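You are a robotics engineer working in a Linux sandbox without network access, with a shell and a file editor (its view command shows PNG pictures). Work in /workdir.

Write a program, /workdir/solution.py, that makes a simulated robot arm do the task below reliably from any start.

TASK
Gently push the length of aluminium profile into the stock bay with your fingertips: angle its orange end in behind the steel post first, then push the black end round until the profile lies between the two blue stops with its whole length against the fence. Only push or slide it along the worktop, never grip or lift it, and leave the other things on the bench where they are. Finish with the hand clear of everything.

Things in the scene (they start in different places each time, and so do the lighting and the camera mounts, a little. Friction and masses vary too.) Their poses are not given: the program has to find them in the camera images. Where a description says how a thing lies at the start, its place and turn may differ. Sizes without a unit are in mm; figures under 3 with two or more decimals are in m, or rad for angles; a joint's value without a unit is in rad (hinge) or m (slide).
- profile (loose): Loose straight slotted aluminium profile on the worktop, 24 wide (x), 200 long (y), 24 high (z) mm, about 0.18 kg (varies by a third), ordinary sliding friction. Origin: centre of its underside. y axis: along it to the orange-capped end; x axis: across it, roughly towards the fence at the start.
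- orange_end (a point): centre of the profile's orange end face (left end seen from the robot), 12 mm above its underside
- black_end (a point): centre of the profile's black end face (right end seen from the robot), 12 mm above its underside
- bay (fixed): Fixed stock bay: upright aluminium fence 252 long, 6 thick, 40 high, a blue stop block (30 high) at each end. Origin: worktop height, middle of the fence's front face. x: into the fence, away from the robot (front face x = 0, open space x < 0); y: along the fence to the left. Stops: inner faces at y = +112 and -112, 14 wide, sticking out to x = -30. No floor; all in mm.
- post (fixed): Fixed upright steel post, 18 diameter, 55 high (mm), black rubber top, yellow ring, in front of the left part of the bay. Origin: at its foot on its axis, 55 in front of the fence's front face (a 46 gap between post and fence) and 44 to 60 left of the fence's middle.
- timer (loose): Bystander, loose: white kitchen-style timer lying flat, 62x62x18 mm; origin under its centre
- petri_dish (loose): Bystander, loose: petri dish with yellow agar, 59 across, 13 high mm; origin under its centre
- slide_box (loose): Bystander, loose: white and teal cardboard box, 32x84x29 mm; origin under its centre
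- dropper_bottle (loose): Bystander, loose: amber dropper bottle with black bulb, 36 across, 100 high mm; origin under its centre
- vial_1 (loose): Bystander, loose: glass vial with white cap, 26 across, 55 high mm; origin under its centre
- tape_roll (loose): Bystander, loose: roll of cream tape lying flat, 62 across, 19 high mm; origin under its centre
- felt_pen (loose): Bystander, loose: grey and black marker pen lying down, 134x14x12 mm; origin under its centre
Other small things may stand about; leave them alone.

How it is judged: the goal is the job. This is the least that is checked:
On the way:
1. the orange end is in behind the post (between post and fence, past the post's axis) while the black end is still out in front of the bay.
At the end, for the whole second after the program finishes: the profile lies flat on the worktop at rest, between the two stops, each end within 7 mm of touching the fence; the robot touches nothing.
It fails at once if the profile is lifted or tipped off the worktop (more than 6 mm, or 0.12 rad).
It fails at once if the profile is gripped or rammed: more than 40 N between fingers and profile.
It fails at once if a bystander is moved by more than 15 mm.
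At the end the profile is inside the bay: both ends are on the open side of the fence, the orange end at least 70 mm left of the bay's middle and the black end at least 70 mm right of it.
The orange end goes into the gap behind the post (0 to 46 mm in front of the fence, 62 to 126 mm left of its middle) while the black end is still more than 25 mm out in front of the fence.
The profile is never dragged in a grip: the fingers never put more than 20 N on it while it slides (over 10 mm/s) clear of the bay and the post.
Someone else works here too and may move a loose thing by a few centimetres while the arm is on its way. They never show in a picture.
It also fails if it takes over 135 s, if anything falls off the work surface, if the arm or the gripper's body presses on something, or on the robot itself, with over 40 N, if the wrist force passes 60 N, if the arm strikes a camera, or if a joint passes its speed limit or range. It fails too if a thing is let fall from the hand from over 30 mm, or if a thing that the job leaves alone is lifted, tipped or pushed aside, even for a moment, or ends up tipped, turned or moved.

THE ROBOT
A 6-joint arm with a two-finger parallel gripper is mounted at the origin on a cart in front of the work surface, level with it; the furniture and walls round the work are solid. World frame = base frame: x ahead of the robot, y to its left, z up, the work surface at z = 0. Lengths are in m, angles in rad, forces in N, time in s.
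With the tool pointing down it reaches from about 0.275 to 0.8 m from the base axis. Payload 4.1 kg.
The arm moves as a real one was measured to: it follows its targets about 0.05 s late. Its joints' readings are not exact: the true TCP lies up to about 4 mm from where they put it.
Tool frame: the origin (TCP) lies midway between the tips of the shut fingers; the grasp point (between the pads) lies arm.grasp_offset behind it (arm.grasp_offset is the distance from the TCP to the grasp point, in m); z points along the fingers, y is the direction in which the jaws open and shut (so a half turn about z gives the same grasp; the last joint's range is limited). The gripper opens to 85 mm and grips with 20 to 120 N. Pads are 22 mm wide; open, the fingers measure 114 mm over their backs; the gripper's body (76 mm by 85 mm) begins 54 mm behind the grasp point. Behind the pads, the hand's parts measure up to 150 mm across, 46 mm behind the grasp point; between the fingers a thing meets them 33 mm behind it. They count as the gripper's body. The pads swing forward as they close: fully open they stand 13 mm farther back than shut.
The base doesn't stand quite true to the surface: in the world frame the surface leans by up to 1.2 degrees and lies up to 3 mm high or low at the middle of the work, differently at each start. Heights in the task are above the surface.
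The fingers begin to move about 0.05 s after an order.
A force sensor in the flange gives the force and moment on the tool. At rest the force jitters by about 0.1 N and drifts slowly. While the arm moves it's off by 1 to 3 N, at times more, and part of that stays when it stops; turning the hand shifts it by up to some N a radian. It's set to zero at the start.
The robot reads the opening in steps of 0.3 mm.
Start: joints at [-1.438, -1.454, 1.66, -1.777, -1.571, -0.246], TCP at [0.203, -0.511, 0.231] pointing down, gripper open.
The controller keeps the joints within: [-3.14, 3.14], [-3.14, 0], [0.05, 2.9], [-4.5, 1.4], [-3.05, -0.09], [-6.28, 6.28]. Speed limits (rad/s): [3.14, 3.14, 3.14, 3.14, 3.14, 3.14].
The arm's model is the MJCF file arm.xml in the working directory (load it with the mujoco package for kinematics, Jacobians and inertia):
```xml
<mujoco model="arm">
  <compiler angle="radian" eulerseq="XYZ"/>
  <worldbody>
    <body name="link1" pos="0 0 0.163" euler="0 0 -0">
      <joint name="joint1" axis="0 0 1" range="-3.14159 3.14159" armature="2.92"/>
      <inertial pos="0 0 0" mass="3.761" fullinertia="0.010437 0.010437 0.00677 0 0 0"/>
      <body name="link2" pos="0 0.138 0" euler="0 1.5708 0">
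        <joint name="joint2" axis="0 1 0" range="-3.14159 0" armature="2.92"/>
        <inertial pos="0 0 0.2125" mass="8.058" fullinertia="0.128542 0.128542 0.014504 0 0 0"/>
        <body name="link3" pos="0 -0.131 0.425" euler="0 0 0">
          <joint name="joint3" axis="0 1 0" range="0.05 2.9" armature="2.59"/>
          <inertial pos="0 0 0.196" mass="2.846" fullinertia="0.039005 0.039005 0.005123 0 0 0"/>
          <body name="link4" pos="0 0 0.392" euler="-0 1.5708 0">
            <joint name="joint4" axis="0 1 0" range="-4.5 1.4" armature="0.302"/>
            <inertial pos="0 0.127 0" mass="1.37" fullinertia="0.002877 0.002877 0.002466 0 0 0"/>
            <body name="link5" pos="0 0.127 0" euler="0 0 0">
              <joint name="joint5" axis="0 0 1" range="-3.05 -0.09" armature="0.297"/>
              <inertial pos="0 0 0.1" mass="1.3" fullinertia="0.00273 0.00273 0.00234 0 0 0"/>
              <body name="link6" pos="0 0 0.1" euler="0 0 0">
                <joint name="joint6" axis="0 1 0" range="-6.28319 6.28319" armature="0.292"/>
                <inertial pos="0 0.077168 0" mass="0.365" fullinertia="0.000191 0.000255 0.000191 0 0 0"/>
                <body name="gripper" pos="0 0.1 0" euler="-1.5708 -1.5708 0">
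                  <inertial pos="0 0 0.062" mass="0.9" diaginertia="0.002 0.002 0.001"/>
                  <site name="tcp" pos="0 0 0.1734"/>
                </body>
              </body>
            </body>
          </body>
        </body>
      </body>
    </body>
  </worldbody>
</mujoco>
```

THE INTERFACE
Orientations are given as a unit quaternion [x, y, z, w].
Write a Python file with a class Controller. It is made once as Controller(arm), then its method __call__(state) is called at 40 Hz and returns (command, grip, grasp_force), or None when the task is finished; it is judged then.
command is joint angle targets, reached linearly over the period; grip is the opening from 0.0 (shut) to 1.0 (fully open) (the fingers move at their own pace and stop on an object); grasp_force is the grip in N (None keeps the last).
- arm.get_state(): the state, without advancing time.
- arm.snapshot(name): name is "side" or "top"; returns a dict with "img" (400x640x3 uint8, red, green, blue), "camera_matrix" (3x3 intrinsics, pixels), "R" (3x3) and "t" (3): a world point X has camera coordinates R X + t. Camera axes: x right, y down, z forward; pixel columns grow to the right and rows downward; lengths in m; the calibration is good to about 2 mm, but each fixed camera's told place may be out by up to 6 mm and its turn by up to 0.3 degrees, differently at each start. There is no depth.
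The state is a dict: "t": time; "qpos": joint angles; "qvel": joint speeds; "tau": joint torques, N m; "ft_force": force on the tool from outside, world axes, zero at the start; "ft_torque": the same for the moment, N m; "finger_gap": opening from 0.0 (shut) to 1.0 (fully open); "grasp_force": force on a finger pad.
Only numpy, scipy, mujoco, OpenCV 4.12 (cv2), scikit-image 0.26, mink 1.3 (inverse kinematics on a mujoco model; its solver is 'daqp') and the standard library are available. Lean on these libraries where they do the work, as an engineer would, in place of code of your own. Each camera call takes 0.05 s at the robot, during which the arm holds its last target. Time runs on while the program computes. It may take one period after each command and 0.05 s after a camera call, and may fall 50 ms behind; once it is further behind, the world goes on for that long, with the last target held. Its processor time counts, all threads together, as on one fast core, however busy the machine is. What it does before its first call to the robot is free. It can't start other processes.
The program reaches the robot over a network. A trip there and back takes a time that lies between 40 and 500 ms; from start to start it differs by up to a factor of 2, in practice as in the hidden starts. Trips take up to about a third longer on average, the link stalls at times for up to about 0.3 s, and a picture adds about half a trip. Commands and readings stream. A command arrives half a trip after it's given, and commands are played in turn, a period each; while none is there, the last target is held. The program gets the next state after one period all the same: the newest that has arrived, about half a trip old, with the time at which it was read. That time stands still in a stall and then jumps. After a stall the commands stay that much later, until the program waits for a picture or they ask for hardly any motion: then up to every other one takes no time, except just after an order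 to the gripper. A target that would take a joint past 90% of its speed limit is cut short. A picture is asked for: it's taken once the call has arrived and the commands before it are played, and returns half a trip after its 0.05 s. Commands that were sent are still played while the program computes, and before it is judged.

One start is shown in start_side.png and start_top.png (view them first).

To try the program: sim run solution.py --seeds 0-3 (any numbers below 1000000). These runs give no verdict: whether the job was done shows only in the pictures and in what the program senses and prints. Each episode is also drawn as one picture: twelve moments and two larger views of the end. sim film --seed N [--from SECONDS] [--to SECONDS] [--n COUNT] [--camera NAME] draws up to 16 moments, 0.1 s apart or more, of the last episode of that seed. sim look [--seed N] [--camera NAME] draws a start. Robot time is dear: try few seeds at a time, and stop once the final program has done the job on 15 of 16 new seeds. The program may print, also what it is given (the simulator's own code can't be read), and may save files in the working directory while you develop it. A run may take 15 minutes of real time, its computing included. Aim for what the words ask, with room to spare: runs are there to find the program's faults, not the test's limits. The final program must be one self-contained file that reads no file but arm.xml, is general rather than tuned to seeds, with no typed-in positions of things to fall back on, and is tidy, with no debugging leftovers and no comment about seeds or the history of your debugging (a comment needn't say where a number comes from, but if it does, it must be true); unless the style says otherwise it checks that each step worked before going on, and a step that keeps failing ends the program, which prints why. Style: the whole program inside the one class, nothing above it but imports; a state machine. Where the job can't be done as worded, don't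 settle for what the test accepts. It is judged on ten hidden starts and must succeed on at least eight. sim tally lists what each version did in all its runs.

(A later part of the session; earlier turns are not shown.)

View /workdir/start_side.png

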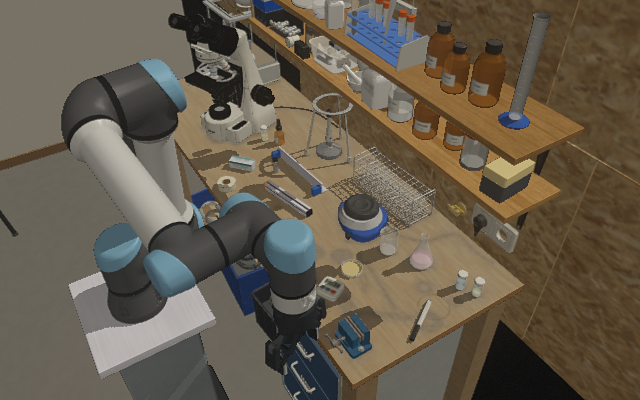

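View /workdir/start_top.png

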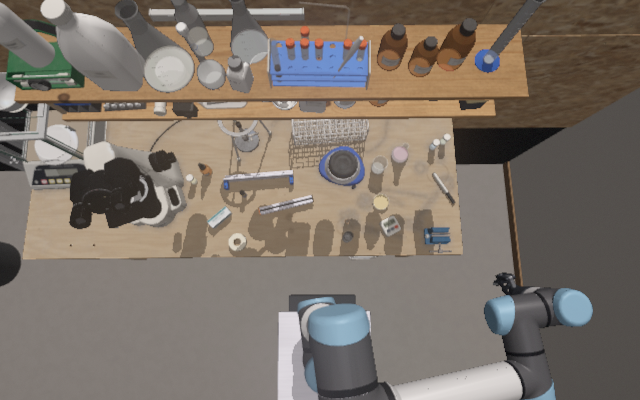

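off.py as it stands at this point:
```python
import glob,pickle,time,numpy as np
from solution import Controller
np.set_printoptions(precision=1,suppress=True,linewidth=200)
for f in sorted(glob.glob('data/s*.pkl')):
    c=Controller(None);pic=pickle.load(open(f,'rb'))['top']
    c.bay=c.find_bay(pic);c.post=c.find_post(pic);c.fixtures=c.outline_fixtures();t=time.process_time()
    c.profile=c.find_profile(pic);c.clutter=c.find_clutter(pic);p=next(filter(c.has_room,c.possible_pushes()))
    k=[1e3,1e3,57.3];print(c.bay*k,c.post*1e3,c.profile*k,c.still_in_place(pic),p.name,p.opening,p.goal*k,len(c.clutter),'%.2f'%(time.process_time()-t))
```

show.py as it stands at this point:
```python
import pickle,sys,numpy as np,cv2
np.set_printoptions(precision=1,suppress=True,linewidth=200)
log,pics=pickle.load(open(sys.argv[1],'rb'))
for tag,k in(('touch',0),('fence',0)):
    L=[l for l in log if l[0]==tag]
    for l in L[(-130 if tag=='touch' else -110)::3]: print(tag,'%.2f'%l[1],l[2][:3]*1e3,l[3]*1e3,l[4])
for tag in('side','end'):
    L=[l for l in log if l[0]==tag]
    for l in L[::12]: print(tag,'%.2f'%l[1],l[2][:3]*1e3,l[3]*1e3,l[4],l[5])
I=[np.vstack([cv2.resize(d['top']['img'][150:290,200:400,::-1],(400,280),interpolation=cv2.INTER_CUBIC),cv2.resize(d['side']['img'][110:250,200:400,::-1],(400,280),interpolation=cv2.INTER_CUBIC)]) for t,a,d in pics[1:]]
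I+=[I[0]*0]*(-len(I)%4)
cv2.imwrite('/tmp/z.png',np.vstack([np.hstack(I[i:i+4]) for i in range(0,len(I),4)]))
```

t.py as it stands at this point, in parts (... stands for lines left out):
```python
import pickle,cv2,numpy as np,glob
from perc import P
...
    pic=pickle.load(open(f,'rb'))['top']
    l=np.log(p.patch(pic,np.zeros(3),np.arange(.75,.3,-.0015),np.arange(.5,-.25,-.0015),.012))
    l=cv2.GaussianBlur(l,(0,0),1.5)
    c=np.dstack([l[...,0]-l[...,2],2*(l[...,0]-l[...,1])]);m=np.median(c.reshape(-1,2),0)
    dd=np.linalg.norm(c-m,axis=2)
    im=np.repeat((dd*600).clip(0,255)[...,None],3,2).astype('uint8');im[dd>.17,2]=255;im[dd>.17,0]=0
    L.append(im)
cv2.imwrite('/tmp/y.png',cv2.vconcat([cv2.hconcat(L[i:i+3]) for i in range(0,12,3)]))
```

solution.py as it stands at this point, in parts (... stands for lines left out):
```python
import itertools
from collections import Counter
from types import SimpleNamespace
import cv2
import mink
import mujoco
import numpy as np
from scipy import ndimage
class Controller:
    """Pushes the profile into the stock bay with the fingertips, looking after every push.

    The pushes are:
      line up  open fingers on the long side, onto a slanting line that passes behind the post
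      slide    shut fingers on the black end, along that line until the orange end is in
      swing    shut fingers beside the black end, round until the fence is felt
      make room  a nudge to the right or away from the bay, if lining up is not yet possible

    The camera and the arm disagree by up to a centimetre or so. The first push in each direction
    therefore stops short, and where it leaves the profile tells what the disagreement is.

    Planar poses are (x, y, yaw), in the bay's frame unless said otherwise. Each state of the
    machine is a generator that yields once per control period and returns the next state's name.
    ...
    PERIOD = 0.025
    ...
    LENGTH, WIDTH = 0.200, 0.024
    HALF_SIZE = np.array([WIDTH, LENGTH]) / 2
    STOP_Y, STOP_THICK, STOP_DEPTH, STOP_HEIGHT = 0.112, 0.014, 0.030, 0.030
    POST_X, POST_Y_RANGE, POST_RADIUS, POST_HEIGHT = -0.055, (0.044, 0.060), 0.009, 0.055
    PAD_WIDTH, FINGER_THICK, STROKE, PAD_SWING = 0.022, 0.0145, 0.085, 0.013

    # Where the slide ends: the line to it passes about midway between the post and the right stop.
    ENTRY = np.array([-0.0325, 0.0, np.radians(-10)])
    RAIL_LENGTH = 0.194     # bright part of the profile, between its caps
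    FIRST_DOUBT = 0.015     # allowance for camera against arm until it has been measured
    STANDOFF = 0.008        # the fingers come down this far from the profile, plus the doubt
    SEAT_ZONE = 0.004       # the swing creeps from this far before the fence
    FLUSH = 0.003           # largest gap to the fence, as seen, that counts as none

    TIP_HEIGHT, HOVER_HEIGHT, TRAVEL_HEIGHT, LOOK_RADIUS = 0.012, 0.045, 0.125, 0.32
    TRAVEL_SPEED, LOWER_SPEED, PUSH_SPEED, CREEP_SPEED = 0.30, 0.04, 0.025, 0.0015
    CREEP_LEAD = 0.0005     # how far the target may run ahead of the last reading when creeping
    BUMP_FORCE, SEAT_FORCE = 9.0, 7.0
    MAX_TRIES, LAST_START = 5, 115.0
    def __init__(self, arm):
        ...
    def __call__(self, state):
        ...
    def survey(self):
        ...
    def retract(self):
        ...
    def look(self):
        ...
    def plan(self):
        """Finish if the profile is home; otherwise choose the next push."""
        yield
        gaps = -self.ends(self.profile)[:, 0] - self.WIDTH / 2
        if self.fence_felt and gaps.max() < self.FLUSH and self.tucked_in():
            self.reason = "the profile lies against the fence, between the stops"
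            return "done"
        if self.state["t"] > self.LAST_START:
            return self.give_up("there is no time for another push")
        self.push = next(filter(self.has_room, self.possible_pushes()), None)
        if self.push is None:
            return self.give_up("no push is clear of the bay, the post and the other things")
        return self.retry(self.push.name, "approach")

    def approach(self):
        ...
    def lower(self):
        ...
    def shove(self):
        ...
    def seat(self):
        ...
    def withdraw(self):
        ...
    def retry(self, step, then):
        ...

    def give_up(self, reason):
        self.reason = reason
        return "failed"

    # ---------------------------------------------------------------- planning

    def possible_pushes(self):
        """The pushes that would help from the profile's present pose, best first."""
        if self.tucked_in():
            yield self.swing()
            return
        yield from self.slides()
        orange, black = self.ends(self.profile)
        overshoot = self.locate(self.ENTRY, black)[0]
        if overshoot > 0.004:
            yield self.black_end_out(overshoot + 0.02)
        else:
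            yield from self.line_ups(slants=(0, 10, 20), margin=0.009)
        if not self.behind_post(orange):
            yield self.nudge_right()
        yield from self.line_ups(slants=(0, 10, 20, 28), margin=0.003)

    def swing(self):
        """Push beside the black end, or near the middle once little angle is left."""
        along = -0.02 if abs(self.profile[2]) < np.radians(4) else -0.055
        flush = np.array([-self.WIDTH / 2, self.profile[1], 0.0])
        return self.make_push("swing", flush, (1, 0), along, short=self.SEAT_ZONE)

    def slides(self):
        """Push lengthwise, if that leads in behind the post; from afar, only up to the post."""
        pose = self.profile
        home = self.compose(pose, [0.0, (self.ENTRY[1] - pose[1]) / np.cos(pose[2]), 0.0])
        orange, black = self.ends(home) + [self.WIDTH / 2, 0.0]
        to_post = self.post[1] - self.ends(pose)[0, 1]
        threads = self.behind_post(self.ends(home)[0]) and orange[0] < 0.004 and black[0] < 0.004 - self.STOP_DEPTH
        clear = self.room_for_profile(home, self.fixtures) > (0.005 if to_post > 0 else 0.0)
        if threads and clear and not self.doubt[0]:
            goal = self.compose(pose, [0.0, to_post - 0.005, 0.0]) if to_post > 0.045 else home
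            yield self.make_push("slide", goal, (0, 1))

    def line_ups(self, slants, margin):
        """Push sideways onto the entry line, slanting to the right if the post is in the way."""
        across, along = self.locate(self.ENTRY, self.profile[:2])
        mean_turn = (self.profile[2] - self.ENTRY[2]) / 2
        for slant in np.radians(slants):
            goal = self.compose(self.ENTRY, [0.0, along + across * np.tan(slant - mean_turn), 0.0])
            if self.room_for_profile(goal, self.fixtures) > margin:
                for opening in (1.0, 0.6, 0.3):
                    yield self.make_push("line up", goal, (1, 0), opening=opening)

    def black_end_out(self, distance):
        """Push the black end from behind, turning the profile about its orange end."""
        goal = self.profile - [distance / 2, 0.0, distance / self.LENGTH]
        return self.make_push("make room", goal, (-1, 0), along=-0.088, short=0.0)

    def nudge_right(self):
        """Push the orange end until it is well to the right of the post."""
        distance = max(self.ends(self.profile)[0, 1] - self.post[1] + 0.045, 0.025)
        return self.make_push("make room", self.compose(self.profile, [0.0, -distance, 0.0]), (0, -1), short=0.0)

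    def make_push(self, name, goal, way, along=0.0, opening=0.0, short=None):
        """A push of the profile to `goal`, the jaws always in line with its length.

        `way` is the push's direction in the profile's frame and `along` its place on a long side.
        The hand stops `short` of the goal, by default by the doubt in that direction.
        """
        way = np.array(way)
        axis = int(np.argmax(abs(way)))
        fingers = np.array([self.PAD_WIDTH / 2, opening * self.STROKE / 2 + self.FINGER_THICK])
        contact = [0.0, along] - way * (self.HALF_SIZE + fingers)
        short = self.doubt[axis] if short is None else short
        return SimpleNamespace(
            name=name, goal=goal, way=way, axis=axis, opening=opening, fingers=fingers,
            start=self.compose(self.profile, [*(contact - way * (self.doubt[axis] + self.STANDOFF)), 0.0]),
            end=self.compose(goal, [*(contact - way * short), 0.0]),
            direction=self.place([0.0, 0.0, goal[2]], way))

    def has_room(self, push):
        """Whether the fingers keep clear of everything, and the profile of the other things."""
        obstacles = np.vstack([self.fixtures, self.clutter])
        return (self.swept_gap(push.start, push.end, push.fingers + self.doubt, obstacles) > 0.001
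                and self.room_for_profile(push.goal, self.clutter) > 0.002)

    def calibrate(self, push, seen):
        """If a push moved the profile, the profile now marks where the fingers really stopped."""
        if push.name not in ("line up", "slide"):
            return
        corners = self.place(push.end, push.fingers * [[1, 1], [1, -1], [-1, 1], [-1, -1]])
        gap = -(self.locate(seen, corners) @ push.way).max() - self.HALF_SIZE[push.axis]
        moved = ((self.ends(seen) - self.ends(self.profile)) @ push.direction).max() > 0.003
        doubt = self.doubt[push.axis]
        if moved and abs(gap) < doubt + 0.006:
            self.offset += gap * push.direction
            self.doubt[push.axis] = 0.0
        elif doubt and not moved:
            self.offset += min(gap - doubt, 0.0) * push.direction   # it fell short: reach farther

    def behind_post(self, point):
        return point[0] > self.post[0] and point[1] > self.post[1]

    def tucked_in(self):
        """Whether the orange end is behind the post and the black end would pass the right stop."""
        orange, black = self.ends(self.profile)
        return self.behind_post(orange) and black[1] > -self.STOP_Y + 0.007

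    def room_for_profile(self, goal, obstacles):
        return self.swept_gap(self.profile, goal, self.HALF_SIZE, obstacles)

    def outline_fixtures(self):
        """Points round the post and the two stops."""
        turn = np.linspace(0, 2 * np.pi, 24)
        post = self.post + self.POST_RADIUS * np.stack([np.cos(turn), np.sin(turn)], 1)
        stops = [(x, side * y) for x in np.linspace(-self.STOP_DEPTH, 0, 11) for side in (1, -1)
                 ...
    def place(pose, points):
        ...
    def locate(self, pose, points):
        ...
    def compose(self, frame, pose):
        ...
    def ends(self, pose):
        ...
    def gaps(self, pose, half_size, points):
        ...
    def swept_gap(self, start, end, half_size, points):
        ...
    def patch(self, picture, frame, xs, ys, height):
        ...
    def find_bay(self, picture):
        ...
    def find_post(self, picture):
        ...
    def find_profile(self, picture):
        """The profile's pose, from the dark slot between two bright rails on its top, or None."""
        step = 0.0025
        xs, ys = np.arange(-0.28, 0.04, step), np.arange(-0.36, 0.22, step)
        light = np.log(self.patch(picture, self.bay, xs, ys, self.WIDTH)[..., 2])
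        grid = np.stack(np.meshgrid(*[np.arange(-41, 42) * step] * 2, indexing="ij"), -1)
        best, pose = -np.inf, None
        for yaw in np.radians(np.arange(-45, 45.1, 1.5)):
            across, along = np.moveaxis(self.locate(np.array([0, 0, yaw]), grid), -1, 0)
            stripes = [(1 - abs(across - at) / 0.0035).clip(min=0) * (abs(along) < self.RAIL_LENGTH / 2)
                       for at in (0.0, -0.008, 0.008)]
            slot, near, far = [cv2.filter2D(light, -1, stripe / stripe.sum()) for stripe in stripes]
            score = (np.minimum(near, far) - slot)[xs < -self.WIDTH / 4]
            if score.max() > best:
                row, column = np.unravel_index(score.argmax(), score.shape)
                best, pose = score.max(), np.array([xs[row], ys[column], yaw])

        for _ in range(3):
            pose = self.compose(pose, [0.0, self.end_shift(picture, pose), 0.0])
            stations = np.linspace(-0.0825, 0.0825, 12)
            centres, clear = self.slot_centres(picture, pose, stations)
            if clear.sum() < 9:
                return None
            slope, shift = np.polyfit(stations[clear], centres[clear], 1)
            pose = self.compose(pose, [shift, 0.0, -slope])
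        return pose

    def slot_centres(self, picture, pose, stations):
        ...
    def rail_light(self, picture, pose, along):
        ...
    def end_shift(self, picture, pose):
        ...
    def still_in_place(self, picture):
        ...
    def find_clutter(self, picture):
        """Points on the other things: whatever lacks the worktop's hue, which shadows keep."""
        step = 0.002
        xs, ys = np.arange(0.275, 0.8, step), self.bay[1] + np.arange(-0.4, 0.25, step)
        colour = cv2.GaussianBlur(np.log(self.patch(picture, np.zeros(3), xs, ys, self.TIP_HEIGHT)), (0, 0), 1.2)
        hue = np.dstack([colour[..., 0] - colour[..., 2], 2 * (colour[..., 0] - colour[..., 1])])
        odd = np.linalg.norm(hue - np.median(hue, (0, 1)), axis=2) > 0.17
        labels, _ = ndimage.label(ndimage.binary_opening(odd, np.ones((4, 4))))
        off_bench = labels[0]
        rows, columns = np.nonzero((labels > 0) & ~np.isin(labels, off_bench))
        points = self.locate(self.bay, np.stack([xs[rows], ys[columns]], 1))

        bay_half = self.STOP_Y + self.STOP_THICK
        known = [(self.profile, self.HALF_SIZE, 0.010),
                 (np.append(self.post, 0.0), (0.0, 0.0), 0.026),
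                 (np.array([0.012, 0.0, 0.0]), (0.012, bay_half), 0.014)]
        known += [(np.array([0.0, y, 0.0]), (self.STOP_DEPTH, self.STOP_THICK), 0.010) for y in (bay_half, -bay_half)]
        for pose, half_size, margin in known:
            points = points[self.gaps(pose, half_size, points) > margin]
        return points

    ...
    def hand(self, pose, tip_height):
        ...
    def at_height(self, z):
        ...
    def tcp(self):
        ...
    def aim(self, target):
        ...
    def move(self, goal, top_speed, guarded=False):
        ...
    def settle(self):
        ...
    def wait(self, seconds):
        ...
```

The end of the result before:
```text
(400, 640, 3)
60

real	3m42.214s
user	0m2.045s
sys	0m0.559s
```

```bash
cd /workdir; cat > off2.py <<'E'
import glob,pickle,time,numpy as np,cv2
from solution import Controller
np.set_printoptions(precision=0,suppress=True,linewidth=200)
base=pickle.load(open('data/s000.pkl','rb'))['top']
sift=cv2.SIFT_create();k0,d0=sift.detectAndCompute(base['img'],None);L=[]
for f in sorted(glob.glob('looks/*.png')):
    img=cv2.imread(f)[...,::-1].copy()
    k1,d1=sift.detectAndCompute(img,None)
    m=[a for a,b in cv2.BFMatcher().knnMatch(d0,d1,2) if a.distance<.8*b.distance and 110<k0[a.queryIdx].pt[1]<270]
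    A,_=cv2.estimateAffinePartial2D(np.float32([k0[a.queryIdx].pt for a in m]),np.float32([k1[a.trainIdx].pt for a in m]),ransacReprojThreshold=1.2)
    pic=dict(base,img=img,camera_matrix=np.vstack([A,[0,0,1]])@base['camera_matrix'])
    c=Controller(None);k=[1e3,1e3,57.3]
    c.bay=c.find_bay(pic)
    if c.bay is None: print(f,'NO BAY');continue
    c.post=c.find_post(pic);c.fixtures=c.outline_fixtures()
    c.profile=c.find_profile(pic)
    if c.profile is None: print(f,'NO PROFILE');continue
    c.clutter=c.find_clutter(pic);st=c.still_in_place(pic);p0=c.profile;c.doubt0=None;seq=[]
    for i in range(8):
        p=next(filter(c.has_room,c.possible_pushes()),None)
        if p is None: seq.append('BLOCKED');break
        seq.append(p.name+(str(p.opening) if p.opening else ''))
        if p.name=='swing':break
        c.profile=p.goal
        if p.name!='make room':c.doubt[p.axis]=0
    print(f,c.bay*k,p0*k,st,seq)
    r=.0012;im=c.patch(pic,c.bay,np.arange(.03,-.2,-r),np.arange(.14,-.24,-r),.012).clip(0,255).astype('uint8')[...,::-1].copy()
    px=lambda P:np.round(np.stack([(.14-P[:,1])/r,(.03-P[:,0])/r],1)).astype('int32')
    for q in px(c.clutter):cv2.circle(im,tuple(map(int,q)),0,(0,0,255),-1)
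    cv2.polylines(im,[px(c.place(p0,c.HALF_SIZE*[[1,1],[1,-1],[-1,-1],[-1,1]]))],True,(0,160,0));cv2.putText(im,f[6:9],(270,20),0,.6,(0,0,0),2);L.append(im)
L+=[L[0]*0]*(-len(L)%6)
cv2.imwrite('/tmp/z.png',np.vstack([np.hstack(L[i:i+6]) for i in range(0,len(L),6)]))
E
python off2.py
```

View /tmp/z.png

```text
looks/100.png [617. 254.  -7.] [-105. -108.   -4.] True ['line up1.0', 'slide', 'slide', 'swing']
looks/101.png [583. 200.   1.] [-101. -108.    4.] True ['line up1.0', 'slide', 'slide', 'swing']
looks/102.png [639. 185.  -3.] [-102. -108.   -4.] True ['line up1.0', 'slide', 'slide', 'swing']
looks/103.png [597. 174.   5.] [-109. -100.    5.] True ['line up1.0', 'slide', 'slide', 'swing']
looks/104.png [610. 246.  -5.] [-110.  -86.    1.] True ['line up1.0', 'slide', 'slide', 'swing']
looks/105.png [595. 291.   0.] [-112. -105.    5.] True ['line up1.0', 'slide', 'slide', 'swing']
looks/106.png [581. 142.  -1.] [-118. -113.  -10.] True ['line up1.0', 'slide', 'slide', 'swing']
looks/107.png [565. 236.   3.] [-125.  -90.   -7.] True ['line up1.0', 'slide', 'slide', 'swing']
looks/108.png [637. 297.  -2.] [-116.  -94.    1.] True ['line up1.0', 'slide', 'slide', 'swing']
looks/109.png [607. 302.  -3.] [-112.  -80.    1.] True ['line up0.6', 'slide', 'swing']
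looks/110.png [611. 210.  -0.] [-124. -100.   -5.] True ['line up1.0', 'slide', 'slide', 'swing']
looks/111.png [553. 221.   2.] [-119. -107.    5.] True ['line up1.0', 'slide', 'slide', 'swing']
looks/112.png [580. 249.  -7.] [-120.  -92.    7.] True ['line up1.0', 'slide', 'slide', 'swing']
looks/113.png [592. 192.   1.] [-125.  -91.    3.] True ['line up1.0', 'slide', 'slide', 'swing']
looks/114.png [633. 276.   2.] [-105. -112.  -11.] True ['line up1.0', 'slide', 'slide', 'swing']
looks/115.png [652. 175.   4.] [-123. -102.   -7.] True ['make room', 'make room', 'make room', 'make room', 'BLOCKED']
looks/116.png [625. 243.   6.] [-118.  -98.   -7.] True ['line up1.0', 'slide', 'slide', 'swing']
looks/117.png [604. 214.  -2.] [-122.  -95.   -4.] True ['line up1.0', 'slide', 'slide', 'swing']
looks/118.png [589. 271.  -4.] [-115.  -85.    7.] True ['line up1.0', 'slide', 'swing']
looks/119.png [606. 216.  -5.] [-112.  -80.    9.] True ['line up1.0', 'slide', 'swing']
looks/120.png [621. 243.   2.] [-101.  -92.   -1.] True ['line up1.0', 'slide', 'slide', 'swing']
looks/121.png [585. 253.   1.] [-119. -115.    4.] True ['line up1.0', 'slide', 'slide', 'swing']
looks/122.png [616. 172.  -4.] [-103.  -83.    3.] True ['line up1.0', 'slide', 'swing']
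looks/123.png [613. 245.  -5.] [-104.  -84.   -6.] True ['line up1.0', 'slide', 'slide', 'swing']
looks/124.png [619. 255.   3.] [-116. -102.   -8.] True ['line up1.0', 'slide', 'slide', 'swing']
looks/125.png [605. 237.  -5.] [-120. -112.    5.] True ['line up1.0', 'slide', 'slide', 'swing']
looks/126.png [628. 207.   6.] [-113. -111.   -9.] True ['line up1.0', 'slide', 'slide', 'swing']
looks/127.png [623. 212.   5.] [-120. -114.   -7.] True ['line up1.0', 'slide', 'slide', 'swing']
looks/128.png [583. 252.  -1.] [-112. -100.   -4.] True ['line up1.0', 'slide', 'slide', 'swing']
looks/129.png [616. 241.   5.] [-102. -104.   11.] True ['line up1.0', 'slide', 'slide', 'swing']
looks/130.png [575. 196.  -2.] [-107. -113.    6.] True ['line up1.0', 'slide', 'slide', 'swing']
looks/131.png [611. 284.  -5.] [-110.  -84.    4.] True ['line up1.0', 'slide', 'slide', 'swing']
looks/132.png [592. 158.   4.] [ -99. -103.   11.] True ['line up1.0', 'slide', 'slide', 'swing']
looks/133.png [640. 228.   1.] [-112.  -93.    4.] True ['line up1.0', 'slide', 'slide', 'swing']
looks/134.png [610. 204.   4.] [-125. -107.   -4.] True ['line up1.0', 'slide', 'slide', 'swing']
looks/135.png [600. 288.   7.] [-104.  -96.   -8.] True ['line up1.0', 'slide', 'slide', 'swing']
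looks/136.png [620. 244.  -2.] [-123.  -86.   -8.] True ['line up1.0', 'slide', 'slide', 'swing']
looks/137.png [612. 267.   2.] [-126.  -98.    6.] True ['make room', 'make room', 'line up0.6', 'slide', 'slide', 'swing']
looks/138.png [626. 280.   6.] [-125.  -92.   -6.] True ['line up1.0', 'slide', 'slide', 'swing']
looks/139.png [634. 216.  -6.] [-107.  -92.   -9.] True ['line up1.0', 'slide', 'slide', 'swing']
looks/140.png [595. 231.  -4.] [-121.  -81.    5.] True ['line up1.0', 'slide', 'swing']
looks/141.png [559. 207.  -5.] [-111.  -88.   -2.] True ['line up1.0', 'slide', 'slide', 'swing']
looks/142.png [544. 249.   6.] [-117. -101.    7.] True ['line up1.0', 'slide', 'slide', 'swing']
looks/143.png [603. 178.   2.] [-115. -111.    6.] True ['line up1.0', 'slide', 'slide', 'swing']
looks/144.png [617. 151.  -7.] [-112. -110.    1.] True ['line up1.0', 'slide', 'slide', 'swing']
looks/145.png [594. 236.  -5.] [-117.  -83.   -1.] True ['line up1.0', 'slide', 'swing']
looks/146.png [612. 248.  -3.] [-144. -111.   -4.] True ['BLOCKED']
looks/147.png [633. 189.   0.] [-114. -111.   -8.] True ['line up1.0', 'slide', 'slide', 'swing']
looks/148.png [604. 220.   2.] [-110.  -92.   11.] True ['line up1.0', 'slide', 'slide', 'swing']
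looks/149.png [630. 208.   3.] [-110.  -99.   -9.] True ['line up1.0', 'slide', 'slide', 'swing']
looks/150.png [612. 257.  -3.] [-120. -107.    3.] True ['line up1.0', 'slide', 'slide', 'swing']
looks/151.png [587. 174.   2.] [-116. -101.   10.] True ['line up1.0', 'slide', 'slide', 'swing']
looks/152.png [605. 176.   0.] [-118.  -92.    4.] True ['line up1.0', 'slide', 'slide', 'swing']
looks/153.png [623. 277.   5.] [-104. -116.   -6.] True ['line up1.0', 'slide', 'slide', 'swing']
looks/154.png [588. 154.  -4.] [-102. -107.   11.] True ['line up1.0', 'slide', 'slide', 'swing']
looks/155.png [591. 244.   1.] [-117. -105.    7.] True ['line up1.0', 'slide', 'slide', 'swing']
looks/156.png [583. 158.  -6.] [-121. -113.   -2.] True ['line up1.0', 'slide', 'slide', 'swing']
looks/157.png [571. 132.  -5.] [-103.  -90.  -10.] True ['line up1.0', 'slide', 'slide', 'swing']
looks/158.png [593. 198.   1.] [-123.  -84.   -9.] True ['line up1.0', 'slide', 'slide', 'swing']
looks/159.png [645. 278.  -3.] [-125. -106.  -10.] True ['line up1.0', 'slide', 'slide', 'swing']
```

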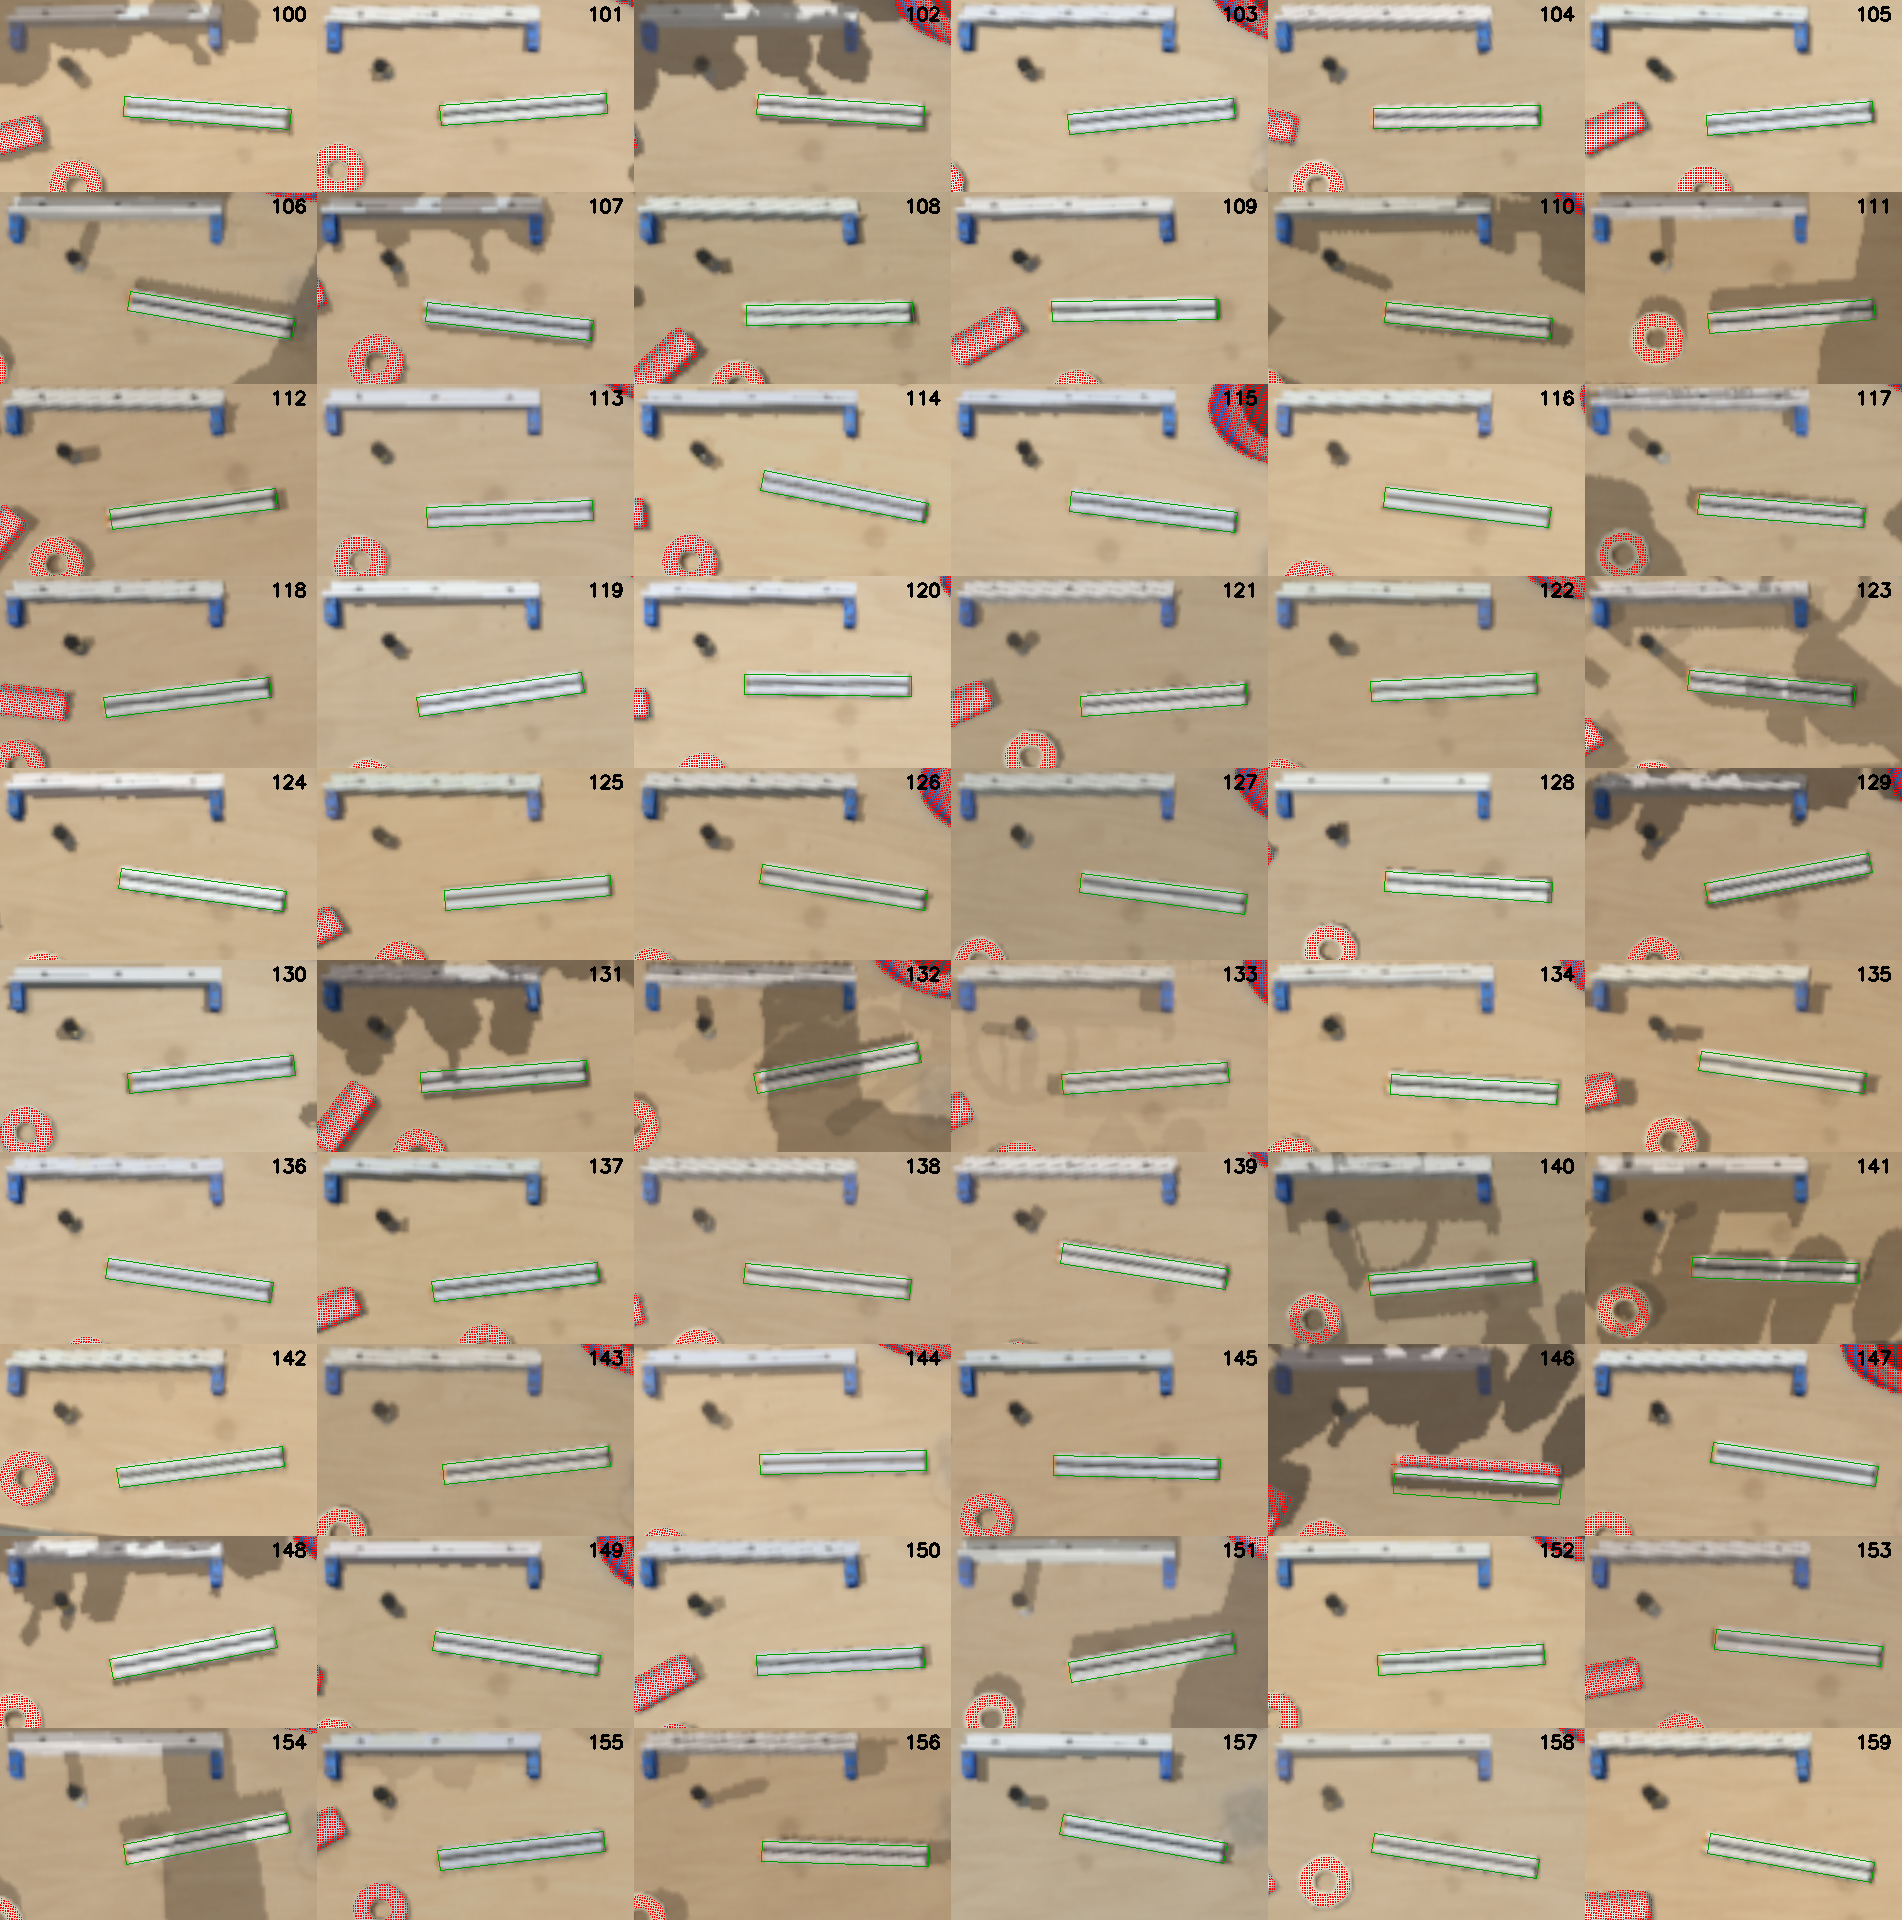

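```bash
cd /workdir; python - <<'E'
s=open('solution.py').read()
a=s.index("    def possible_pushes(self):");b=s.index("    def calibrate(self, push, seen):")
s=s[:a]+'''    def possible_pushes(self):
        """The pushes that would help from the profile's present pose, best first."""
        if self.tucked_in():
            yield self.swing()
            return
        yield from self.slides()
        overshoot = self.locate(self.ENTRY, self.ends(self.profile)[1])[0]
        if overshoot > 0.004:
            yield self.black_end_out(overshoot + 0.02)
        else:
            yield from self.line_ups(self.profile)
        yield from self.shifts()
        yield from self.line_ups(self.profile, slants=(0, 10, 20, 28), margin=0.003)

    def swing(self):
        """Push beside the black end, or near the middle once little angle is left."""
        along = -0.02 if abs(self.profile[2]) < np.radians(4) else -0.055
        flush = np.array([-self.WIDTH / 2, self.profile[1], 0.0])
        return self.make_push("swing", self.profile, flush, (1, 0), along, short=self.SEAT_ZONE)

    def slides(self):
        """Push lengthwise, if that leads in behind the post; from afar, only up to the post."""
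        pose = self.profile
        home = self.compose(pose, [0.0, (self.ENTRY[1] - pose[1]) / np.cos(pose[2]), 0.0])
        orange_gap, black_gap = self.fence_gaps(home)
        threads = (self.behind_post(self.ends(home)[0])
                   and orange_gap > -0.004 and black_gap > self.STOP_DEPTH - 0.004)
        to_post = self.post[1] - self.ends(pose)[0, 1]
        clear = self.swept_gap(pose, home, self.HALF_SIZE, self.fixtures) > (0.005 if to_post > 0 else 0.0)
        if threads and clear and not self.doubt[0]:
            goal = self.compose(pose, [0.0, to_post - 0.005, 0.0]) if to_post > 0.045 else home
            yield self.make_push("slide", pose, goal, (0, 1))

    def line_ups(self, pose, slants=(0, 10, -10, 20, -20), margin=0.009):
        """Push sideways onto the entry line, slanting if need be, where the slide can follow."""
        across, along = self.locate(self.ENTRY, pose[:2])
        mean_turn = (pose[2] - self.ENTRY[2]) / 2
        for slant in np.radians(slants):
            goal = self.compose(self.ENTRY, [0.0, along + across * np.tan(slant - mean_turn), 0.0])
            slide = self.make_push("slide", goal, self.ENTRY, (0, 1))
            if (self.swept_gap(pose, goal, self.HALF_SIZE, self.fixtures) > margin
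                    and self.has_room(slide, doubt=self.doubt * [0, 1])):
                for opening in (1.0, 0.6, 0.3):
                    yield self.make_push("line up", pose, goal, (1, 0), opening=opening)

    def shifts(self):
        """Push on either end, to a place from which the profile can be lined up."""
        for distance in (-0.025, 0.025, -0.045, 0.045, -0.065):
            goal = self.compose(self.profile, [0.0, distance, 0.0])
            if (self.swept_gap(self.profile, goal, self.HALF_SIZE, self.fixtures) > 0.002
                    and any(map(self.has_room, self.line_ups(goal)))):
                yield self.make_push("make room", self.profile, goal, (0, np.sign(distance)), short=0.0)

    def black_end_out(self, distance):
        """Push the black end from behind, turning the profile about its orange end."""
        goal = self.profile - [distance / 2, 0.0, distance / self.LENGTH]
        return self.make_push("make room", self.profile, goal, (-1, 0), along=-0.088, short=0.0)

    def make_push(self, name, pose, goal, way, along=0.0, opening=0.0, short=None):
        """A push of the profile from `pose` to `goal`, the jaws always in line with its length.

        `way` is the push's direction in the profile's frame and `along` its place on a long side.
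        The hand stops `short` of the goal, by default by the doubt in that direction.
        """
        way = np.array(way)
        axis = int(np.argmax(abs(way)))
        fingers = np.array([self.PAD_WIDTH / 2, opening * self.STROKE / 2 + self.FINGER_THICK])
        contact = [0.0, along] - way * (self.HALF_SIZE + fingers)
        short = self.doubt[axis] if short is None else short
        return SimpleNamespace(
            name=name, pose=pose, goal=goal, way=way, axis=axis, opening=opening, fingers=fingers,
            start=self.compose(pose, [*(contact - way * (self.doubt[axis] + self.STANDOFF)), 0.0]),
            end=self.compose(goal, [*(contact - way * short), 0.0]),
            direction=self.place([0.0, 0.0, goal[2]], way))

    def has_room(self, push, doubt=None):
        """Whether the fingers keep clear of everything, and the profile of the other things."""
        reach = push.fingers + (self.doubt if doubt is None else doubt)
        return (self.swept_gap(push.start, push.end, reach, self.fixtures) > 0.001
                and self.swept_gap(push.start, push.end, reach, self.clutter) > 0.004
                and self.swept_gap(push.pose, push.goal, self.HALF_SIZE, self.clutter) > 0.003)

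'''+s[b:]
s=s.replace('''    def room_for_profile(self, goal, obstacles):
        return self.swept_gap(self.profile, goal, self.HALF_SIZE, obstacles)
''','''    def fence_gaps(self, pose):
        """How far the orange end and the black end are from touching the fence."""
        return -self.ends(pose)[:, 0] - self.WIDTH / 2
''')
s=s.replace('''        gaps = -self.ends(self.profile)[:, 0] - self.WIDTH / 2
        if self.fence_felt and gaps.max() < self.FLUSH and self.tucked_in():''','''        if self.fence_felt and self.tucked_in() and self.fence_gaps(self.profile).max() < self.FLUSH:''')
s=s.replace("self.ends(seen) - self.ends(self.profile)","self.ends(seen) - self.ends(push.pose)")
s=s.replace('''        light = np.log(self.patch(picture, self.bay, xs, ys, self.WIDTH)[..., 2])
''','''        colour = np.log(self.patch(picture, self.bay, xs, ys, self.WIDTH))
        light, warmth = colour[..., 2], colour[..., 0] - colour[..., 2]
        woodiness = (1 - (np.median(warmth) - warmth) / 0.15).clip(0, 1)
        metal_light = light - woodiness     # so that a strip of shadow is not taken for the slot
''')
s=s.replace('''            slot, near, far = [cv2.filter2D(light, -1, stripe / stripe.sum()) for stripe in stripes]
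''','''            slot, near, far = [cv2.filter2D(image, -1, stripe / stripe.sum())
                               for image, stripe in zip((light, metal_light, metal_light), stripes)]
''')
s=s.replace('''        off_bench = labels[0]
        rows, columns = np.nonzero((labels > 0) & ~np.isin(labels, off_bench))
''','''        things = (labels > 0) & ~np.isin(labels, labels[0])     # the nearest row is off the bench
        rows, columns = np.nonzero(things & ~ndimage.binary_erosion(things, iterations=2))
''').replace('"""Points on the other things:','"""Points round the other things:')
s=s.replace("make room  a nudge to the right or away from the bay, if lining up is not yet possible","make room  a nudge lengthwise or away from the bay, if lining up is not yet possible")
open('solution.py','w').write(s)
E
python off2.py | grep -v "\['line up1.0', 'slide', 'slide', 'swing'\]"; python off2.py | grep 146;  python mc.py; python off.py
```

```text
looks/109.png [607. 302.  -3.] [-112.  -80.    1.] True ['line up0.6', 'slide', 'swing']
looks/115.png [652. 175.   4.] [-123. -102.   -7.] True ['BLOCKED']
looks/118.png [589. 271.  -4.] [-115.  -85.    7.] True ['line up1.0', 'slide', 'swing']
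looks/119.png [606. 216.  -5.] [-112.  -80.    9.] True ['line up1.0', 'slide', 'swing']
looks/122.png [616. 172.  -4.] [-103.  -83.    3.] True ['line up1.0', 'slide', 'swing']
looks/137.png [612. 267.   2.] [-126.  -98.    6.] True ['make room', 'line up0.6', 'slide', 'slide', 'swing']
looks/140.png [595. 231.  -4.] [-121.  -81.    5.] True ['line up1.0', 'slide', 'swing']
looks/145.png [594. 236.  -5.] [-117.  -83.   -1.] True ['line up1.0', 'slide', 'swing']
looks/146.png [612. 248.  -3.] [-122. -113.   -4.] True ['line up1.0', 'slide', 'slide', 'swing']
many [ -68.9 -134.1  -20.1] 0.048 [ 9.  -4.4] ['l0', 'l0', 'l0', 'l0', 'l0', 'l0', 'l0', 'l0', 'l0'] [ -55.7 -138.7  -12. ] 7.6
none [-87.7 -50.6  -0.7] 0.052 [6.  1.7] [] [-87.7 -50.6  -0.7] 1000.0
none [-98.4 -41.3  -6.5] 0.055 [6.6 0.1] [] [-98.4 -41.3  -6.5] 1000.0
[(('many', 9), 1), (('none', 0), 2), (('ok', 3), 7), (('ok', 4), 269), (('ok', 5), 18), (('ok', 6), 1)]
[583.  225.   -6.9] [-55.   58.5] [-112.3  -82.5  -11.4] True line up 1.0 [-49.2 -94.5 -10. ] 2242 0.37
[609.  197.9   6. ] [-55.   49.5] [-110.  -113.5    1. ] True line up 1.0 [ -53.3 -118.   -10. ] 2742 0.38
[605.6 185.   -5.7] [-55.   55.5] [-119.8  -93.    -8.1] True line up 1.0 [ -50.8 -104.   -10. ] 1906 0.38
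[553.2 265.2   1.6] [-55.  50.] [-108.2 -110.    -0.1] True line up 1.0 [ -52.8 -114.9  -10. ] 2582 0.38
[641.6 281.8  -5.8] [-55.  49.] [-103.   -94.5   -0.8] True line up 1.0 [-50.  -99.5 -10. ] 2623 0.40
[634.6 167.9  -3.4] [-55.   48.5] [-125.2  -80.5   -6. ] True line up 1.0 [-48.6 -91.3 -10. ] 2651 0.40
[560.6 256.6  -1.8] [-55.  52.] [-108.4 -111.6    8.2] True line up 1.0 [ -52.3 -112.5  -10. ] 2403 0.44
[599.1 275.2  -3.9] [-55.  56.] [-106.6 -100.1   -4.9] True line up 1.0 [ -51.4 -107.3  -10. ] 2500 0.39
[647.8 276.7   4.3] [-55.  59.] [-125.2  -97.5  -10.5] True line up 1.0 [ -52.  -110.7  -10. ] 2375 0.39
[601.9 185.4  -5.2] [-55.  45.] [-114.9  -82.    -3.6] True line up 1.0 [-48.4 -89.9 -10. ] 2521 0.39
[601.6 192.6   4. ] [-55.  50.] [-123.2  -97.9   -5.7] True line up 1.0 [ -51.5 -107.8  -10. ] 1943 0.39
[586.3 248.3  -6.3] [-55.  58.] [-101.9  -91.5    0.4] True line up 1.0 [-49.4 -95.9 -10. ] 2559 0.47
```

```bash
cd /workdir; sed -e "s#looks/\*.png#looks/115.png#" off2.py > o3.py; cat >> o3.py <<'E'
c.profile=p0
r=.0005;im=c.patch(pic,c.bay,np.arange(.05,-.2,-r),np.arange(.13,-.33,-r),.012).clip(0,255).astype('uint8')[...,::-1].copy()
px=lambda P:np.round(np.stack([(.13-P[:,1])/r,(.05-P[:,0])/r],1)).astype('int32')
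for q in px(c.clutter):cv2.circle(im,tuple(map(int,q)),1,(0,0,255),-1)
for a in(-.11,-.09,-.07,-.06):
    g=c.compose(c.ENTRY,[0,a,0]);u=c.make_push('slide',g,c.ENTRY,(0,1))
    print(a,[round(1e3*c.swept_gap(u.start,u.end,u.fingers+d,c.clutter),1) for d in([0,.015],0)],c.swept_gap(g,g,c.HALF_SIZE,c.clutter))
cv2.polylines(im,[px(c.place(u.start,u.fingers*[[1,1],[1,-1],[-1,-1],[-1,1]])),px(c.place(g,c.HALF_SIZE*[[1,1],[1,-1],[-1,-1],[-1,1]]))],True,(0,255,0))
cv2.imwrite('/tmp/y.png',im)
E
python o3.py
```

View /tmp/y.png

```text
looks/115.png [652. 175.   4.] [-123. -102.   -7.] True ['BLOCKED']
-0.11 [np.float64(-4.9), np.float64(-3.6)] 0.0031149509278152673
-0.09 [np.float64(-1.3), np.float64(-0.8)] 0.011226029669563474
-0.07 [np.float64(0.2), np.float64(1.2)] 0.02150532394619702
-0.06 [np.float64(1.2), np.float64(4.1)] 0.02782162614984462
```

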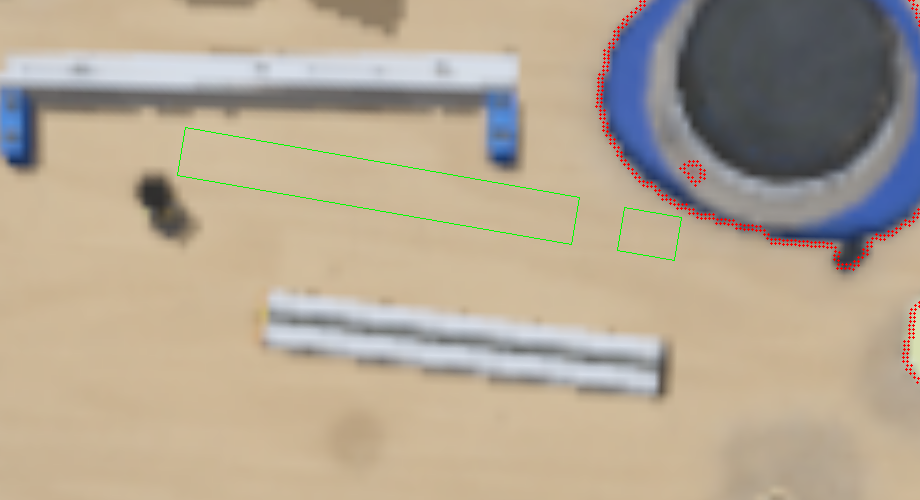

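```bash
cd /workdir; python - <<'E'
s=open('solution.py').read()
def rep(a,b):
    global s
    assert s.count(a)==1,a
    s=s.replace(a,b)
rep('''    ENTRY = np.array([-0.0325, 0.0, np.radians(-10)])
''','''    ENTRY = np.array([-0.0335, 0.0, np.radians(-9.7)])
    # A steeper line that leads part of the way in, for when something stands right of the bay.
    STEEP_ENTRY = np.array([-0.0455, -0.0255, np.radians(-17)])
''')
a=s.index("        yield from self.slides()");b=s.index("    def swing(self):")
s=s[:a]+'''        yield from self.slides()
        orange, black = self.ends(self.profile)
        overshoot = self.locate(self.ENTRY, black)[0]
        if overshoot > 0.004:
            yield self.black_end_out(overshoot + 0.02)
        else:
            yield from self.line_ups(self.profile, self.ENTRY)
        if not self.behind_post(orange):
            yield from self.shifts(self.ENTRY)
        yield from self.line_ups(self.profile, self.ENTRY, slants=(0, 10, 20, 28), margin=0.003)
        if not self.behind_post(orange):
            yield from self.line_ups(self.profile, self.STEEP_ENTRY)
            yield from self.shifts(self.STEEP_ENTRY)

'''+s[b:]
a=s.index("    def slides(self):");b=s.index("    def black_end_out(self")
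s=s[:a]+'''    def slides(self):
        """Push lengthwise, if that leads in behind the post; from afar, only up to the post."""
        pose = self.profile
        distance = (self.ENTRY[1] - pose[1]) / np.cos(pose[2])
        orange_gap, closing = self.fence_gaps(pose)[0], -np.sin(pose[2])
        if closing > 0 and orange_gap - distance * closing < -0.004:
            distance = (orange_gap - 0.002) / closing     # too steep to go all the way
        goal = self.compose(pose, [0.0, distance, 0.0])
        to_post = self.post[1] - self.ends(pose)[0, 1]
        threads = self.behind_post(self.ends(goal)[0]) and self.fence_gaps(goal)[1] > self.STOP_DEPTH
        clear = self.swept_gap(pose, goal, self.HALF_SIZE, self.fixtures) > (0.005 if to_post > 0 else 0.0)
        worthwhile = distance > 0.015 or goal[1] > -0.003
        if threads and clear and worthwhile and not self.doubt[0]:
            if to_post > 0.045:
                goal = self.compose(pose, [0.0, to_post - 0.005, 0.0])
            yield self.make_push("slide", pose, goal, (0, 1))

    def line_ups(self, pose, entry, slants=(0, 10, -10, 20, -20), margin=0.009):
        """Push sideways onto the entry's line, slanting if need be, where the slide can follow."""
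        across, along = self.locate(entry, pose[:2])
        mean_turn = (pose[2] - entry[2]) / 2
        for slant in np.radians(slants):
            goal = self.compose(entry, [0.0, along + across * np.tan(slant - mean_turn), 0.0])
            slide = self.make_push("slide", goal, entry, (0, 1))
            if (self.swept_gap(pose, goal, self.HALF_SIZE, self.fixtures) > margin
                    and self.has_room(slide, doubt=self.doubt * [0, 1] + [0.003, 0])):
                for opening in (1.0, 0.6, 0.3):
                    yield self.make_push("line up", pose, goal, (1, 0), opening=opening)

    def shifts(self, entry):
        """Push on either end, to a place from which the profile can be lined up."""
        for distance in (-0.025, 0.025, -0.045, 0.045, -0.065):
            goal = self.compose(self.profile, [0.0, distance, 0.0])
            if (self.swept_gap(self.profile, goal, self.HALF_SIZE, self.fixtures) > 0.002
                    and any(map(self.has_room, self.line_ups(goal, entry)))):
                yield self.make_push("make room", self.profile, goal, (0, np.sign(distance)), short=0.0)

'''+s[b:]
rep('''        return (self.swept_gap(push.start, push.end, reach, self.fixtures) > 0.001
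''','''        return (self.swept_gap(push.start, push.end, reach, self.fixtures) > 0.001
                and self.swept_gap(push.start, push.end, reach + self.LINK_SPREAD, self.post[None]) > self.POST_RADIUS
''')
rep('''    RAIL_LENGTH =''','''    LINK_SPREAD = np.array([0.004, 0.020])  # allowance for the finger links, level with the post's top
    RAIL_LENGTH =''')
open('solution.py','w').write(s)
E
python off2.py | grep -v "\['line up1.0', 'slide', 'slide', 'swing'\]";  python mc.py;cat solution.py devtail.py > dev.py;  sim run dev.py --seeds 115,137,146
```

```text
looks/109.png [607. 302.  -3.] [-112.  -80.    1.] True ['line up0.6', 'slide', 'swing']
looks/118.png [589. 271.  -4.] [-115.  -85.    7.] True ['line up1.0', 'slide', 'swing']
looks/119.png [606. 216.  -5.] [-112.  -80.    9.] True ['line up1.0', 'slide', 'swing']
looks/122.png [616. 172.  -4.] [-103.  -83.    3.] True ['line up1.0', 'slide', 'swing']
looks/133.png [640. 228.   1.] [-112.  -93.    4.] True ['line up1.0', 'slide', 'swing']
looks/137.png [612. 267.   2.] [-126.  -98.    6.] True ['make room', 'line up0.6', 'slide', 'slide', 'swing']
looks/140.png [595. 231.  -4.] [-121.  -81.    5.] True ['line up1.0', 'slide', 'swing']
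looks/145.png [594. 236.  -5.] [-117.  -83.   -1.] True ['line up1.0', 'slide', 'swing']
ok [-85.2 -55.5  13.9] 0.045 [9.9 3.1] ['m1', 'm1', 'm0', 'l0', 'l0', 's1', 's1'] [-33.1   0.5  -9.7] 8.2
many [ -68.9 -134.1  -20.1] 0.048 [ 9.  -4.4] ['l0', 'l0', 's1', 's1', 'l0', 'l0', 'l0', 'l0', 'l0'] [-35.9 -45.3 -12. ] 7.6
[(('many', 9), 1), (('ok', 3), 7), (('ok', 4), 272), (('ok', 5), 16), (('ok', 6), 1), (('ok', 7), 1)]
seed 115: ran (72.73 s, 2.85 s of it while the program computed)
  peaks (forces smoothed over 0.04 s; joint_speed as a share of its limit): {'wrist_N': 6.0, 'joint_speed': 0.41}
  printed:
    bay [642.2 179.1   4.3] post [-0.055  0.046]
    3.3 seen [-120.3  -99.    -7.3] off [0. 0.] peak 0.0 | line up 1.0 goal [ -71.2 -109.5  -17. ]
    15.3 seen [ -90.1 -104.5  -17.5] off [-4.8  1.5] peak 2.8 | line up 1.0 goal [ -71.4 -110.3  -17. ]
    25.6 seen [ -71.2 -111.2  -17.5] off [-4.8  1.5] peak 1.9 | slide 0.0 goal [-54.2 -57.  -17.5]
    38.5 seen [-58.8 -73.3 -17.8] off [-5.4 -0.4] peak 1.7 | slide 0.0 goal [-44.5 -28.7 -17.8]
    50.7 seen [-44.4 -29.6 -18.2] off [-5.7 -1.2] peak 2.9 | line up 0.3 goal [-38.8 -30.9  -9.7]
    the profile is not where it was: looking again
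    57.3 seen [-44.4 -29.6 -18.2] off [-5.7 -1.2] peak 0.0 | line up 0.3 goal [-38.8 -30.9  -9.7]
    the profile is not where it was: looking again
    63.6 seen [-44.4 -29.6 -18.2] off [-5.7 -1.2] peak 0.0 | line up 0.3 goal [-38.8 -30.9  -9.7]
    the profile is not where it was: looking again
    70.0 seen [-44.4 -29.6 -18.2] off [-5.7 -1.2] peak 0.0 failed: 'line up' did not succeed in 5 tries
seed 137: ran (83.88 s, 2.58 s of it while the program computed)
  peaks (forces smoothed over 0.04 s; joint_speed as a share of its limit): {'wrist_N': 10.38, 'joint_speed': 0.46}
  printed:
    bay [600.1 270.6   2.1] post [-0.055  0.051]
    3.4 seen [-125.3  -97.     6.6] off [0. 0.] peak 0.0 | make room 0.0 goal [-120.1 -141.7    6.6]
    16.2 seen [-118.8 -134.1    7.8] off [0. 0.] peak 1.5 | line up 0.3 goal [ -56.6 -135.2   -9.7]
    28.4 seen [ -78.5 -132.4   -2.9] off [-10.2   1.7] peak 2.4 | line up 1.0 goal [ -56.6 -134.9   -9.7]
    38.8 seen [ -56.  -134.9  -10.1] off [-10.1   1.7] peak 2.6 | slide 0.0 goal [-41.5 -53.7 -10.1]
    53.1 seen [-43.4 -66.9 -10.4] off [-9.8  3.4] peak 1.9 | slide 0.0 goal [-31.1   0.  -10.4]
    66.4 seen [-31.2  -0.2 -10.5] off [-9.8  3.2] peak 2.2 | swing 0.0 goal [-12.   -0.2   0. ]
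      seat True 2.2 mm
    81.2 seen [-13.6  -0.   -0.3] off [-9.8  3.2] peak 10.1 done: the profile lies against the fence, between the stops
seed 146: ran (73.8 s, 1.95 s of it while the program computed)
  peaks (forces smoothed over 0.04 s; joint_speed as a share of its limit): {'wrist_N': 8.47, 'joint_speed': 0.46}
  printed:
    bay [603.3 255.8  -1.8] post [-0.055   0.0485]
    3.3 seen [-121.7 -110.6   -3.9] off [0. 0.] peak 0.0 | line up 1.0 goal [ -53.8 -118.6   -9.7]
    15.7 seen [ -72.4 -114.5   -9.8] off [-4.1  0.7] peak 2.7 | line up 1.0 goal [ -53.6 -117.7   -9.7]
    25.4 seen [ -53.7 -118.1   -9.6] off [-4.3  0.7] peak 3.1 | slide 0.0 goal [-43.3 -56.   -9.6]
    38.3 seen [-46.2 -67.2  -9.4] off [-3.7  4.1] peak 1.6 | slide 0.0 goal [-35.1   0.   -9.4]
    51.3 seen [-36.1  -0.7  -9.4] off [-3.8  3.3] peak 2.3 | swing 0.0 goal [-12.   -0.7   0. ]
      seat True 5.7 mm
    70.9 seen [-10.9  -0.5  -0.7] off [-3.8  3.3] peak 8.5 done: the profile lies against the fence, between the stops
seed 115 drawn, picture: /workdir/pics/film_24_115.png
seed 137 drawn, picture: /workdir/pics/film_24_137.png
seed 146 drawn, picture: /workdir/pics/film_24_146.png
3 run
```

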